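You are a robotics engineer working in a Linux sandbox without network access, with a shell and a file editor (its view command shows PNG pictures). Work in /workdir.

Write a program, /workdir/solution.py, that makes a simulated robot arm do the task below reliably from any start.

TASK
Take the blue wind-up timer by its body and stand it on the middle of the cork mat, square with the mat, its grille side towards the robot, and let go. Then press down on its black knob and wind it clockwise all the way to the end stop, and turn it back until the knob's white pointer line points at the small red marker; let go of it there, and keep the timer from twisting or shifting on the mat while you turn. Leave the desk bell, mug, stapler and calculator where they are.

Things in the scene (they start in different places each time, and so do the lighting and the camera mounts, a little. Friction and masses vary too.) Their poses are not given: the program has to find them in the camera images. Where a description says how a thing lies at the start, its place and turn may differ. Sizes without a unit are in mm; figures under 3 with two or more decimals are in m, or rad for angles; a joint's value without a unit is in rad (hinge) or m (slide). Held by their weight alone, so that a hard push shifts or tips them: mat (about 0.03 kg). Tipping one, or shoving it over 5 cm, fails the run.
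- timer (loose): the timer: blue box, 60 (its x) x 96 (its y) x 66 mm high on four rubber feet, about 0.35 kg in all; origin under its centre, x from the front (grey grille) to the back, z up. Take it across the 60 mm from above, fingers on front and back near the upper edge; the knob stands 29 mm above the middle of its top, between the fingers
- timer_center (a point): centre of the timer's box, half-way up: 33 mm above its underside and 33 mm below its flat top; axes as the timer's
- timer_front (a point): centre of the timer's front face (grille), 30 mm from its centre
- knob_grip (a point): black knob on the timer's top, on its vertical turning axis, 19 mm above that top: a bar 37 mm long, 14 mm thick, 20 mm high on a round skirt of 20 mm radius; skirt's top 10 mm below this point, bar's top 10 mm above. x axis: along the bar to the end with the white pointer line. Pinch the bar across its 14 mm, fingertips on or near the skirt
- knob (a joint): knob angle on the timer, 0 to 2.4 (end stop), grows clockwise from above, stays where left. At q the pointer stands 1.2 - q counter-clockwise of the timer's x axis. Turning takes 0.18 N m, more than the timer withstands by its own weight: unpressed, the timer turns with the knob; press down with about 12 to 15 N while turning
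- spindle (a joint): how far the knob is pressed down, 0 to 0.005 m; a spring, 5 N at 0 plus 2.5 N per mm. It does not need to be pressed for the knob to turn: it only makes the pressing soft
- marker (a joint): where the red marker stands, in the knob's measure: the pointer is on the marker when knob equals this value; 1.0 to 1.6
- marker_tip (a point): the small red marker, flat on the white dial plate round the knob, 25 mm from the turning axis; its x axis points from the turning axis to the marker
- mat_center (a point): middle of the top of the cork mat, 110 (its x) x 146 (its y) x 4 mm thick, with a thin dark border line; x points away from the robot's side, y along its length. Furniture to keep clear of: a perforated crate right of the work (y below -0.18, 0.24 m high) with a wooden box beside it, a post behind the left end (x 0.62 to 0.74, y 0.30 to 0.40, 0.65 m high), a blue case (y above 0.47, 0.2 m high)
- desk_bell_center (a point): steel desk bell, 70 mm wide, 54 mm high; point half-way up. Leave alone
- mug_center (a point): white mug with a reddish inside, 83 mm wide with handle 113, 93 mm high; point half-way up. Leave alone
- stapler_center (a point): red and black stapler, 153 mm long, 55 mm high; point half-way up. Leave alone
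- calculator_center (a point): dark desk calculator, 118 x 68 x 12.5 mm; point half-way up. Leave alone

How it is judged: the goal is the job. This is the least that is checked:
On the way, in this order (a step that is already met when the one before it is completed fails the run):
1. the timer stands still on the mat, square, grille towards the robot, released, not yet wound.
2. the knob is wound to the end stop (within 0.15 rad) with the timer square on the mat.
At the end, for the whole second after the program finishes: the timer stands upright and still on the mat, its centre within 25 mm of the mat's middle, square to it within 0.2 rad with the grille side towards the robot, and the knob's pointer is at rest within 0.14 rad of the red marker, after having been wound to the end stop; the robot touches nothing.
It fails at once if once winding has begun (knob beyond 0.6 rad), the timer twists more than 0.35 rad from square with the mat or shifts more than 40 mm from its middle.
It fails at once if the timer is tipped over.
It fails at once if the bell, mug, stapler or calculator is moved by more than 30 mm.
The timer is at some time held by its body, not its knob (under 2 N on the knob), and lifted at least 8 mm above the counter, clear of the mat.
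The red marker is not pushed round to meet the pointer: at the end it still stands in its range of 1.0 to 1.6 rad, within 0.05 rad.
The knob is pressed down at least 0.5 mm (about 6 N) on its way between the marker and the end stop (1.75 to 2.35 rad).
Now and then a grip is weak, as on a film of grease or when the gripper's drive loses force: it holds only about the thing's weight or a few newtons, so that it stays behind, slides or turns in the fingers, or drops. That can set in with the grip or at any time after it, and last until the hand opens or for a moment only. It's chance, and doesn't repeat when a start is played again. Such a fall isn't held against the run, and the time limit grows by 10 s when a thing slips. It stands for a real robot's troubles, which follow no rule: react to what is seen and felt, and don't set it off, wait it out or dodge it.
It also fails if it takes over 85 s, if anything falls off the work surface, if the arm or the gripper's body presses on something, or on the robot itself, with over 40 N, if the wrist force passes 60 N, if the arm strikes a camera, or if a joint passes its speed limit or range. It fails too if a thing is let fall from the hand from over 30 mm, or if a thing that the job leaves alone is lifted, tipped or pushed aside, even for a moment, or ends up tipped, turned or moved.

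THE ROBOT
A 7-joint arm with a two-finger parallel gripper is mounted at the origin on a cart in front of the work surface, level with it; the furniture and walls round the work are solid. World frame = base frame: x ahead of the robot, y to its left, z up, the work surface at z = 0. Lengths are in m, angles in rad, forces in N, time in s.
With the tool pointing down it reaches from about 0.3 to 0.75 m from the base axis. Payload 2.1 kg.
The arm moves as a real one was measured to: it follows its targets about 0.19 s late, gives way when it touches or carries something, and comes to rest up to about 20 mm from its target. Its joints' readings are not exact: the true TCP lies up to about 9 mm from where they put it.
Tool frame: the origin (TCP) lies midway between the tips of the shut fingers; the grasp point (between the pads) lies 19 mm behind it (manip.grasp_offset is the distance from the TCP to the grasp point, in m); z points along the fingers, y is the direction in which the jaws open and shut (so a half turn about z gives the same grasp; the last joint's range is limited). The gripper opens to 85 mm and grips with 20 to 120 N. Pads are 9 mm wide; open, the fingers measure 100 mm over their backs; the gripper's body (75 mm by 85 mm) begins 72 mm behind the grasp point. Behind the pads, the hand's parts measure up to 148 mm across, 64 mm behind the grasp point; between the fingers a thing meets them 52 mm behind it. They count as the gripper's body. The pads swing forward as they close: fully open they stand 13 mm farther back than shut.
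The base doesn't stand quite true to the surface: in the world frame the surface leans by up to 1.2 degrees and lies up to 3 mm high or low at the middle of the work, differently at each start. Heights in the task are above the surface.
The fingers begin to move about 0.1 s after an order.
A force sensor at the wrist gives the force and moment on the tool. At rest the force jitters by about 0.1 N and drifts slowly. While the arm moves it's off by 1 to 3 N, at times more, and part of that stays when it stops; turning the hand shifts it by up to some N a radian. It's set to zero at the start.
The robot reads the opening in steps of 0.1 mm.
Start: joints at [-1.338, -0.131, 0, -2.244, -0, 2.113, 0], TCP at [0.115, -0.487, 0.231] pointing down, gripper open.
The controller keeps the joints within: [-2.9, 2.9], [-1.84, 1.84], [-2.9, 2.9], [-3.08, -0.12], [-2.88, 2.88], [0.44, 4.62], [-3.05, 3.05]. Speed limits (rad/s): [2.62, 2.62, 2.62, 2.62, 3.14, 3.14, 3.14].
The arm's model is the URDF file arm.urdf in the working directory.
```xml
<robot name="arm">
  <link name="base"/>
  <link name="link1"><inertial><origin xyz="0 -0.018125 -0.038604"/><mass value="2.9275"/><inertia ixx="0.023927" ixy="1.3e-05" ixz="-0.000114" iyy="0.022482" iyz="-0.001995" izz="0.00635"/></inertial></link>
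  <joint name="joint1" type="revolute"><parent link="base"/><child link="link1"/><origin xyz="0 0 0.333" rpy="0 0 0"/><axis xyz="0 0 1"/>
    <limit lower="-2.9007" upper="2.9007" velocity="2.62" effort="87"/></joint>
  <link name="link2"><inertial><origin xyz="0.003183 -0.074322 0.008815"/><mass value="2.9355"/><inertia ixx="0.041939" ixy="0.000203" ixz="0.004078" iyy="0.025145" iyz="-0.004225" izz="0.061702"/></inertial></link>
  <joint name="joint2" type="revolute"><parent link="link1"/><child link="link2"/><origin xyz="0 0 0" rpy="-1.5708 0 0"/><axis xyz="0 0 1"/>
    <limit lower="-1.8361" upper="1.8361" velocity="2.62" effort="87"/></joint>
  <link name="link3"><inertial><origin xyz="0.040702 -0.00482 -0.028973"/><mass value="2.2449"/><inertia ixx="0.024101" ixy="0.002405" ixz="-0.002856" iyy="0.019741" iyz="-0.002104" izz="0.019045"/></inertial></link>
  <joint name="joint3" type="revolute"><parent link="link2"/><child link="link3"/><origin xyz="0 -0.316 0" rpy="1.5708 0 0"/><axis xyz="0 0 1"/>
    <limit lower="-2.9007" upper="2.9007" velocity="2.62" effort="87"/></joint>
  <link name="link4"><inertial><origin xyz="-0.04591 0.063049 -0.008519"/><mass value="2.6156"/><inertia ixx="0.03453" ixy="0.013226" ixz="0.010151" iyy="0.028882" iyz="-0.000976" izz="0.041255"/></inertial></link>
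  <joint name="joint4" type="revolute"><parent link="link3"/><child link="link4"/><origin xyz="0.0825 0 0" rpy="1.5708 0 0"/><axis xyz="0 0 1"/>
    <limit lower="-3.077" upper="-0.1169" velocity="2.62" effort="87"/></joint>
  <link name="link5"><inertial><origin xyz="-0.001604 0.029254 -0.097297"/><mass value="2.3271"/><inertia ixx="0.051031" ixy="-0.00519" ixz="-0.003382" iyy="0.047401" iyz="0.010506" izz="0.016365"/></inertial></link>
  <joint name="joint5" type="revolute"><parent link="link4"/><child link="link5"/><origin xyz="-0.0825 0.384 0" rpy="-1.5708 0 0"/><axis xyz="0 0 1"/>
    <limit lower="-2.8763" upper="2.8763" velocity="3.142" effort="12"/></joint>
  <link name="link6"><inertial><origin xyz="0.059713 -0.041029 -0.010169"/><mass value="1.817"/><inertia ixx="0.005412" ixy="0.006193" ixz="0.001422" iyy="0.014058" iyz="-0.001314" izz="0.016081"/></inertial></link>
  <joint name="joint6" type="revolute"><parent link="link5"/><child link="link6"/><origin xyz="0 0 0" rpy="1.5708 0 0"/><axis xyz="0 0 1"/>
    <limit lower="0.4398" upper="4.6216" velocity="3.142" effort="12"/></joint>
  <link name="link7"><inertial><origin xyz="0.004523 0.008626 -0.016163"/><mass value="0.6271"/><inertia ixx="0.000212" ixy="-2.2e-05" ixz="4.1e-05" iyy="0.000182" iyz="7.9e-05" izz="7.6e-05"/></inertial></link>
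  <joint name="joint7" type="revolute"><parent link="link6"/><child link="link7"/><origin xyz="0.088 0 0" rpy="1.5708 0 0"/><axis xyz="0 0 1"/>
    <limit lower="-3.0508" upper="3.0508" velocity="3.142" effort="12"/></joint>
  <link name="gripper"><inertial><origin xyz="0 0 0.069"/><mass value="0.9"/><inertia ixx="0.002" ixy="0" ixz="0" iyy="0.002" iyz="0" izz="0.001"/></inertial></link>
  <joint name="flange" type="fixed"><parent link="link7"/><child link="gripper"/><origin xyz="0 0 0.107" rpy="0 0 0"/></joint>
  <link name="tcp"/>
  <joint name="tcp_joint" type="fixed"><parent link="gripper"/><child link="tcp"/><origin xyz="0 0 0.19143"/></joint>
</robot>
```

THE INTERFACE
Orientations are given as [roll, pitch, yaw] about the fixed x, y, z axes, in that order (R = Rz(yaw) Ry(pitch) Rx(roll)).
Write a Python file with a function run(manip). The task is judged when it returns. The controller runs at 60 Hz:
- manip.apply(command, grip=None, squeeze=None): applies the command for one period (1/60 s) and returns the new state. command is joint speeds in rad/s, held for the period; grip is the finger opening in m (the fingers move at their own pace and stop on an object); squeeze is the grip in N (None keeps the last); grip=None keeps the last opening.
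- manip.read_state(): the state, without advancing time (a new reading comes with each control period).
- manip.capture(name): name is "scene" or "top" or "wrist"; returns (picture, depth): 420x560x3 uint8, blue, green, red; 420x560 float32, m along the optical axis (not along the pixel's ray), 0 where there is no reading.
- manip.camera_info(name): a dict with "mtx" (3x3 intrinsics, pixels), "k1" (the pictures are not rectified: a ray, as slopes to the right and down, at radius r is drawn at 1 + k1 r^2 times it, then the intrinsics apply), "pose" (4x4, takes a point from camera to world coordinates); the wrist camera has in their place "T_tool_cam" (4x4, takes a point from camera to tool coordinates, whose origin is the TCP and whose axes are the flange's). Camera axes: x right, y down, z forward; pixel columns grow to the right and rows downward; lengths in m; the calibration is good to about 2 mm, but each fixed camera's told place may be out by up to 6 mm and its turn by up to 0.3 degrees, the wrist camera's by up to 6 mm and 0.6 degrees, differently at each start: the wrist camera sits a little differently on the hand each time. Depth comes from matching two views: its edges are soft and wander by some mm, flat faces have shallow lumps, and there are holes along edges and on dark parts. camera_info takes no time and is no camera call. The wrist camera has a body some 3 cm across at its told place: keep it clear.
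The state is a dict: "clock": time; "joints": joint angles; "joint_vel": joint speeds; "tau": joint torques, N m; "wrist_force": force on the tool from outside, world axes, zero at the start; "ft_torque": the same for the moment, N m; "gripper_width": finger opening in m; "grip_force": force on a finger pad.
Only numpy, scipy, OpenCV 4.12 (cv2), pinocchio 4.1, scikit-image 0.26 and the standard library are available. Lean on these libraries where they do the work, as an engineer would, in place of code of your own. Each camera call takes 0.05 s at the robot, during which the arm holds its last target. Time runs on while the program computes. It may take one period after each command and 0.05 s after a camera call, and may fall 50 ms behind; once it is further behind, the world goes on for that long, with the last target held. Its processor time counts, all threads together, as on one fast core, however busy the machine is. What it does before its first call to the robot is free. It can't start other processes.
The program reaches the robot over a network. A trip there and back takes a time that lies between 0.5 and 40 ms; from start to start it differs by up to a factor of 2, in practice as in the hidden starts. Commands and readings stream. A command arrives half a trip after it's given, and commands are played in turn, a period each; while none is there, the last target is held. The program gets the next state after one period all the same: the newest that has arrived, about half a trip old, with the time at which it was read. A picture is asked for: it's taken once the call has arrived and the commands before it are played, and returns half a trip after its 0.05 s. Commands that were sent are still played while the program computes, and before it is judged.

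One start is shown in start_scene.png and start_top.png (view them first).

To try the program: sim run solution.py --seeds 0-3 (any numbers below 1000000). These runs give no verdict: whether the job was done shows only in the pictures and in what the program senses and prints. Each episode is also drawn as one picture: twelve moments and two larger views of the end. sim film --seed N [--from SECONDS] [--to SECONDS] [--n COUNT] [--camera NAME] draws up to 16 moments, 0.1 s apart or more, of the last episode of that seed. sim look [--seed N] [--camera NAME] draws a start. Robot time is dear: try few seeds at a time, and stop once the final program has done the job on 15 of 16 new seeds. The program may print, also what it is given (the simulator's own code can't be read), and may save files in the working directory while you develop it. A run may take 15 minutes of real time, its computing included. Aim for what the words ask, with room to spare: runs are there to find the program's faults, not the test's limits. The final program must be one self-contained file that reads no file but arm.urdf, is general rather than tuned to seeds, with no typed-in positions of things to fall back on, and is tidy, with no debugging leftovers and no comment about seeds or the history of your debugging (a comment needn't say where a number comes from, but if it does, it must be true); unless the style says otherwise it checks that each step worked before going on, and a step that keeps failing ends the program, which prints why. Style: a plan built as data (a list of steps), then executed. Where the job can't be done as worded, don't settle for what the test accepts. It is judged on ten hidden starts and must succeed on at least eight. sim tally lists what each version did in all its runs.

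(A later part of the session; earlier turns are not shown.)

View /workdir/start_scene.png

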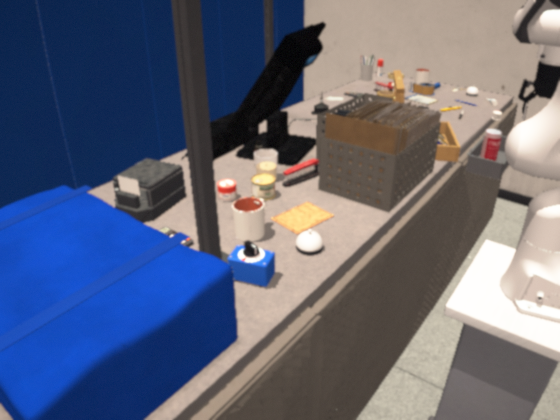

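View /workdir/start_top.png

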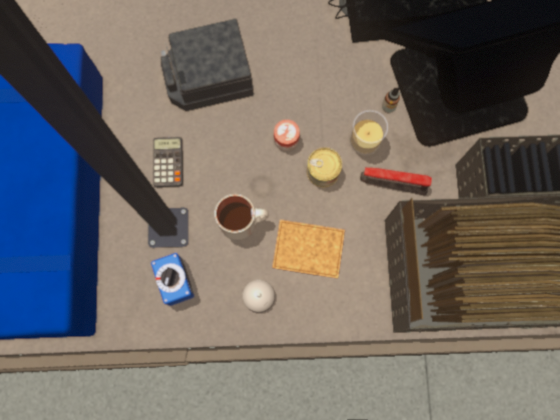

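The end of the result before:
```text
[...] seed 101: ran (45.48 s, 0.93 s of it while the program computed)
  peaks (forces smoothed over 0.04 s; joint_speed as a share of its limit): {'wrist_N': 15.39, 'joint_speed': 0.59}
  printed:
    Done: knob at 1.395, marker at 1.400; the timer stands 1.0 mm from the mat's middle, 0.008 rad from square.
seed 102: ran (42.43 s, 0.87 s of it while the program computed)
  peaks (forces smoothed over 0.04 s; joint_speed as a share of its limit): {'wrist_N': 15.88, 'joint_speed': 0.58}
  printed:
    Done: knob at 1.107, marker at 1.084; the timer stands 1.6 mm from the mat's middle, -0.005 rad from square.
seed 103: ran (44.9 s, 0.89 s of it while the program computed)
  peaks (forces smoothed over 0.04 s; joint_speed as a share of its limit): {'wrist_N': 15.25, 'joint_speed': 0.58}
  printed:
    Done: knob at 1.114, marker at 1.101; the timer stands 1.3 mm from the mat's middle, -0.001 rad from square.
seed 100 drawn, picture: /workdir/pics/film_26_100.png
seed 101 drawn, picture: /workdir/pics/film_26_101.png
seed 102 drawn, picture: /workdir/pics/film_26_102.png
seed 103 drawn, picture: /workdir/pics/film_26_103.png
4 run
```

```bash
cd /workdir; sim run solution.py --seeds 104-109
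```

View /workdir/pics/film_26_100.png

```text
seed 104: ran (50.38 s, 0.94 s of it while the program computed)
  peaks (forces smoothed over 0.04 s; joint_speed as a share of its limit): {'wrist_N': 15.72, 'joint_speed': 0.64}
  printed:
    Done: knob at 1.121, marker at 1.111; the timer stands 2.0 mm from the mat's middle, 0.008 rad from square.
seed 105: ran (45.4 s, 0.9 s of it while the program computed)
  peaks (forces smoothed over 0.04 s; joint_speed as a share of its limit): {'wrist_N': 15.56, 'joint_speed': 0.6}
  printed:
    Done: knob at 1.436, marker at 1.437; the timer stands 1.3 mm from the mat's middle, -0.001 rad from square.
seed 106: ran (46.59 s, 0.82 s of it while the program computed)
  peaks (forces smoothed over 0.04 s; joint_speed as a share of its limit): {'wrist_N': 15.41, 'joint_speed': 0.59}
  printed:
    Done: knob at 1.414, marker at 1.415; the timer stands 1.1 mm from the mat's middle, 0.002 rad from square.
seed 107: ran (42.88 s, 0.88 s of it while the program computed)
  peaks (forces smoothed over 0.04 s; joint_speed as a share of its limit): {'wrist_N': 15.54, 'joint_speed': 0.6}
  printed:
    Done: knob at 1.533, marker at 1.528; the timer stands 1.2 mm from the mat's middle, -0.000 rad from square.
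seed 108: ran (45.12 s, 0.72 s of it while the program computed)
  peaks (forces smoothed over 0.04 s; joint_speed as a share of its limit): {'wrist_N': 15.65, 'joint_speed': 0.59}
  printed:
    Done: knob at 1.393, marker at 1.389; the timer stands 0.4 mm from the mat's middle, 0.002 rad from square.
seed 109: ran (44.55 s, 0.72 s of it while the program computed)
  peaks (forces smoothed over 0.04 s; joint_speed as a share of its limit): {'wrist_N': 14.55, 'joint_speed': 0.64}
  printed:
    Done: knob at 1.169, marker at 1.167; the timer stands 0.9 mm from the mat's middle, -0.004 rad from square.
seed 104 drawn, picture: /workdir/pics/film_32_104.png
seed 105 drawn, picture: /workdir/pics/film_32_105.png
seed 106 drawn, picture: /workdir/pics/film_32_106.png
seed 107 drawn, picture: /workdir/pics/film_32_107.png
seed 108 drawn, picture: /workdir/pics/film_32_108.png
seed 109 drawn, picture: /workdir/pics/film_32_109.png
6 run
```

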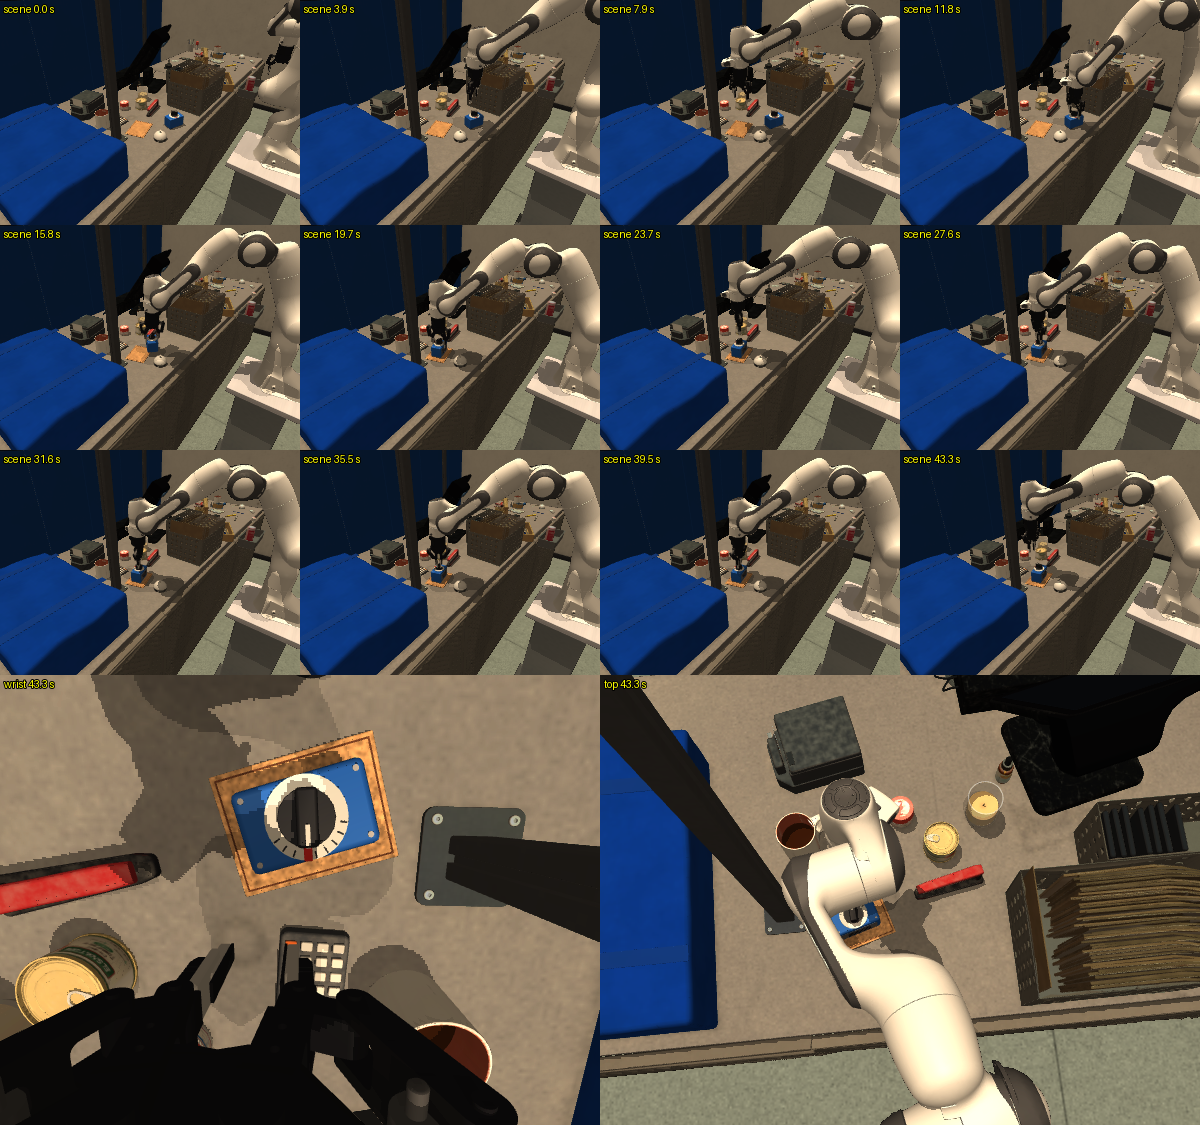

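```bash
cd /workdir; ls pics | grep -E '_11[0-5]\.png' || sim run solution.py --seeds 110-115 | grep -v drawn; sim tally | tail -8
python3 - <<'E'
import cv2,glob,numpy as np
o=[]
for s in range(100,116):
    p=cv2.imread(glob.glob(f'pics/film_*_{s}.png')[0])
    c=lambda x,y:cv2.resize(p[y+70:y+180,x+75:x+225],(220,160),interpolation=cv2.INTER_CUBIC)
    w=cv2.putText(cv2.resize(p[675:1000,150:450],(280,320)),str(s),(4,24),0,.8,(0,255,0),2)
    o.append(np.hstack([w,np.vstack([c(0,0),c(900,450)])]))
cv2.imwrite('m.png',np.vstack([np.hstack(o[i:i+4]) for i in range(0,16,4)]))
E
```

View /workdir/m.png

```text
seed 110: ran (46.5 s, 0.86 s of it while the program computed)
  peaks (forces smoothed over 0.04 s; joint_speed as a share of its limit): {'wrist_N': 15.62, 'joint_speed': 0.59}
  printed:
    Done: knob at 1.327, marker at 1.337; the timer stands 0.8 mm from the mat's middle, -0.003 rad from square.
seed 111: ran (45.26 s, 0.96 s of it while the program computed)
  peaks (forces smoothed over 0.04 s; joint_speed as a share of its limit): {'wrist_N': 15.42, 'joint_speed': 0.6}
  printed:
    Done: knob at 1.147, marker at 1.152; the timer stands 1.3 mm from the mat's middle, -0.004 rad from square.
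seed 112: ran (44.99 s, 0.79 s of it while the program computed)
  peaks (forces smoothed over 0.04 s; joint_speed as a share of its limit): {'wrist_N': 15.64, 'joint_speed': 0.61}
  printed:
    Done: knob at 1.285, marker at 1.293; the timer stands 0.8 mm from the mat's middle, 0.007 rad from square.
seed 113: ran (61.65 s, 0.93 s of it while the program computed)
  peaks (forces smoothed over 0.04 s; joint_speed as a share of its limit): {'wrist_N': 17.57, 'joint_speed': 0.59}
  printed:
    Done: knob at 1.326, marker at 1.314; the timer stands 18.9 mm from the mat's middle, -0.020 rad from square.
seed 114: ran (42.8 s, 0.72 s of it while the program computed)
  peaks (forces smoothed over 0.04 s; joint_speed as a share of its limit): {'wrist_N': 15.39, 'joint_speed': 0.64}
  printed:
    Done: knob at 1.304, marker at 1.307; the timer stands 1.0 mm from the mat's middle, -0.006 rad from square.
seed 115: ran (44.01 s, 0.78 s of it while the program computed)
  peaks (forces smoothed over 0.04 s; joint_speed as a share of its limit): {'wrist_N': 15.7, 'joint_speed': 0.59}
  printed:
    Done: knob at 0.999, marker at 1.001; the timer stands 1.0 mm from the mat's middle, -0.005 rad from square.
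6 run
version 4, dev.py: 1 runs, on seeds 25; peak wrist force 15 N, highest fall 0 mm, largest shift of a thing to be left alone 0 mm
version 5, dev.py: 3 runs, on seeds 6,12,28; peak wrist force 17 N, highest fall 0 mm, largest shift of a thing to be left alone 0 mm
version 6, dev.py: 3 runs, on seeds 6,10,47; peak wrist force 17 N, highest fall 0 mm, largest shift of a thing to be left alone 0 mm
version 7, dev.py: 7 runs, on seeds 0-4,6,10; peak wrist force 20 N, highest fall 0 mm, largest shift of a thing to be left alone 0 mm
version 8, dev.py: 3 runs, on seeds 1,3,6; peak wrist force 16 N, highest fall 0 mm, largest shift of a thing to be left alone 0 mm
version 9, dev.py: 1 runs, on seeds 38; peak wrist force 17 N, highest fall 0 mm, largest shift of a thing to be left alone 0 mm
version 10, dev.py: 1 runs, on seeds 25; peak wrist force 16 N, highest fall 0 mm, largest shift of a thing to be left alone 0 mm
version 11, solution.py as it stands: 16 runs, on seeds 100-115; peak wrist force 18 N, highest fall 0 mm, largest shift of a thing to be left alone 0 mm
```

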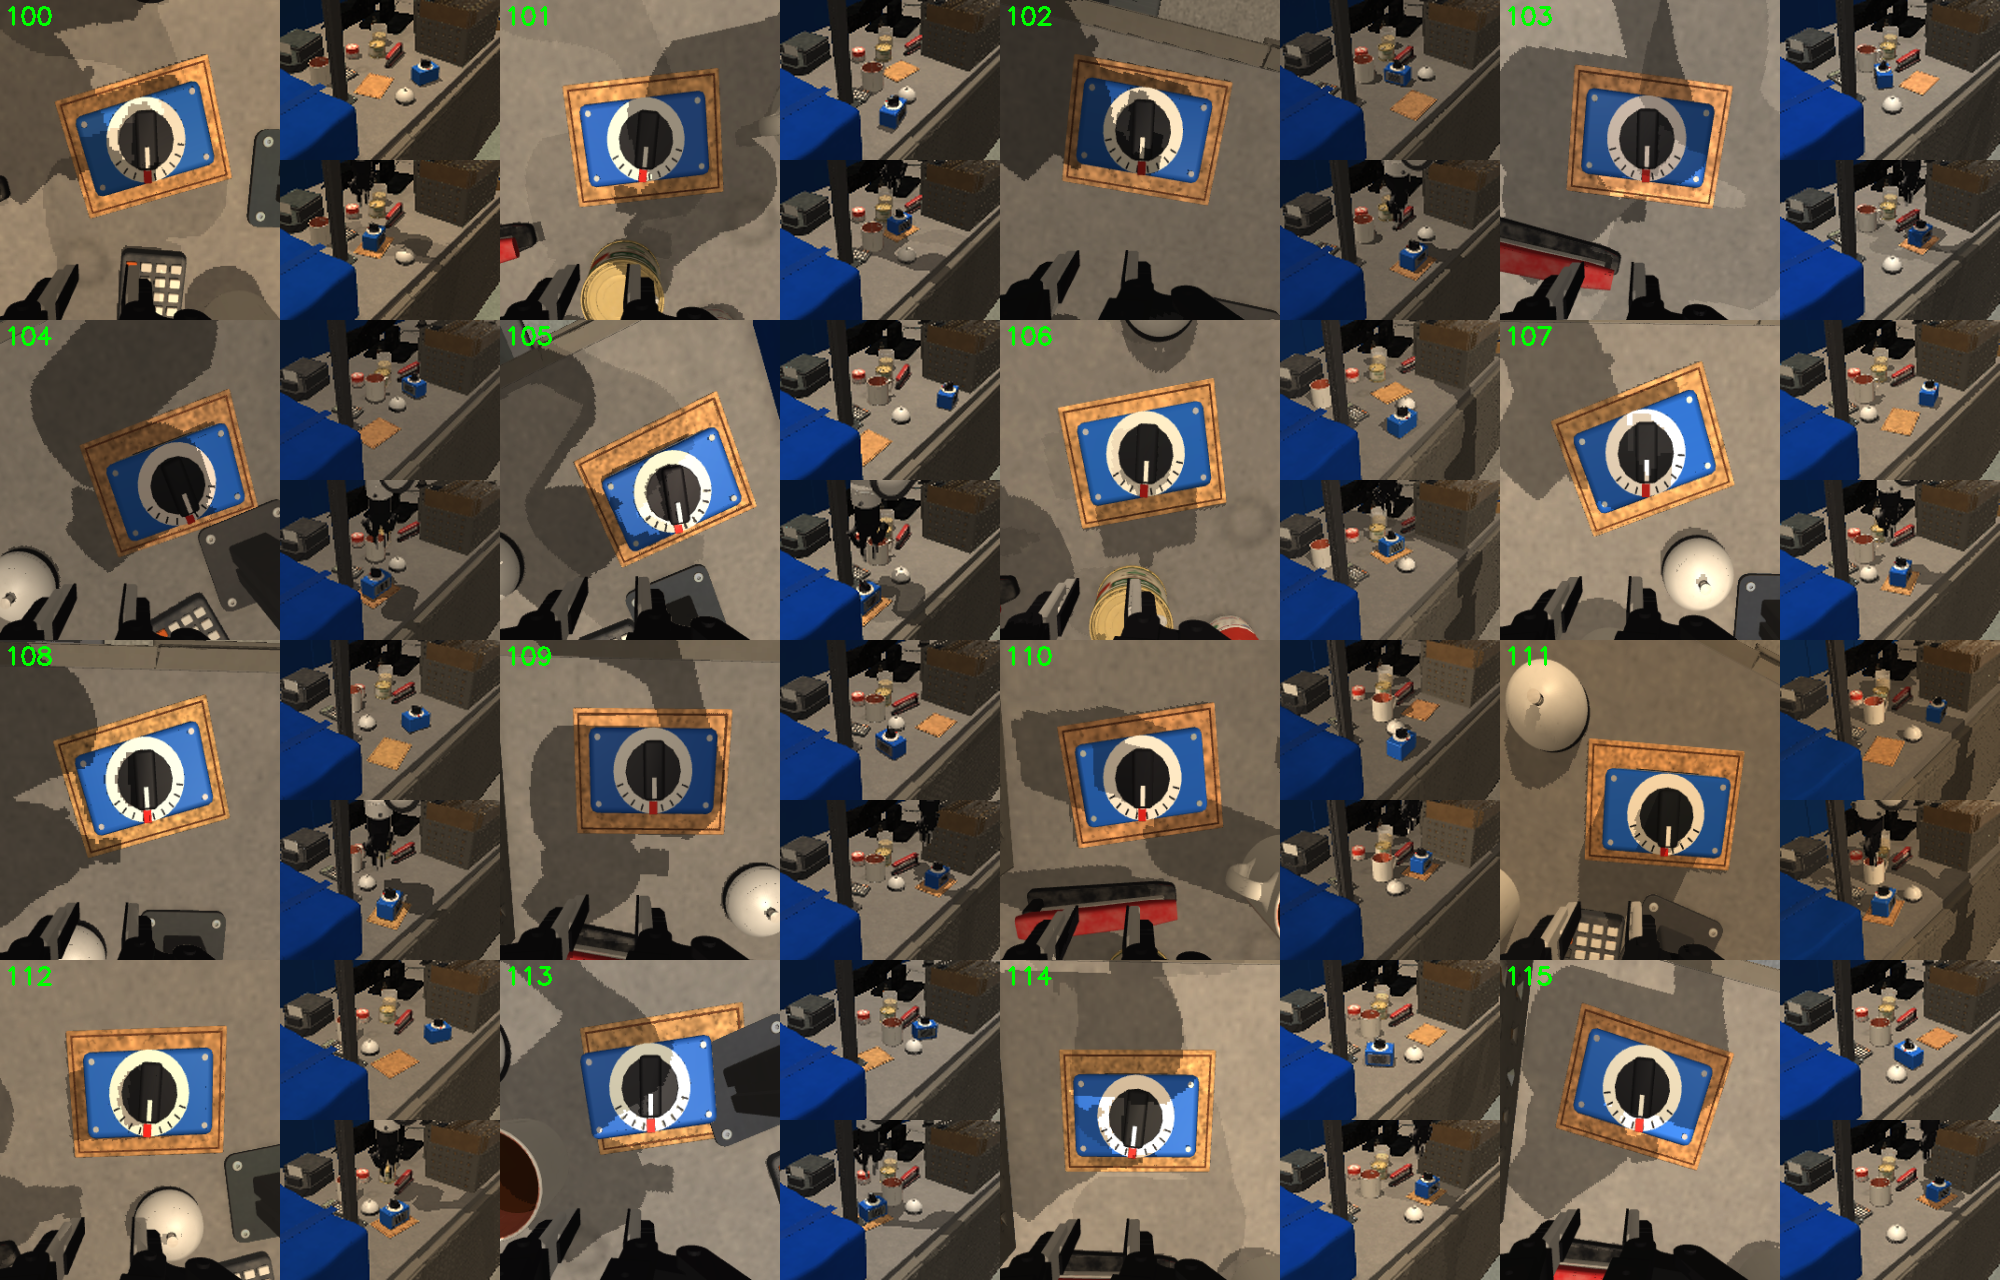

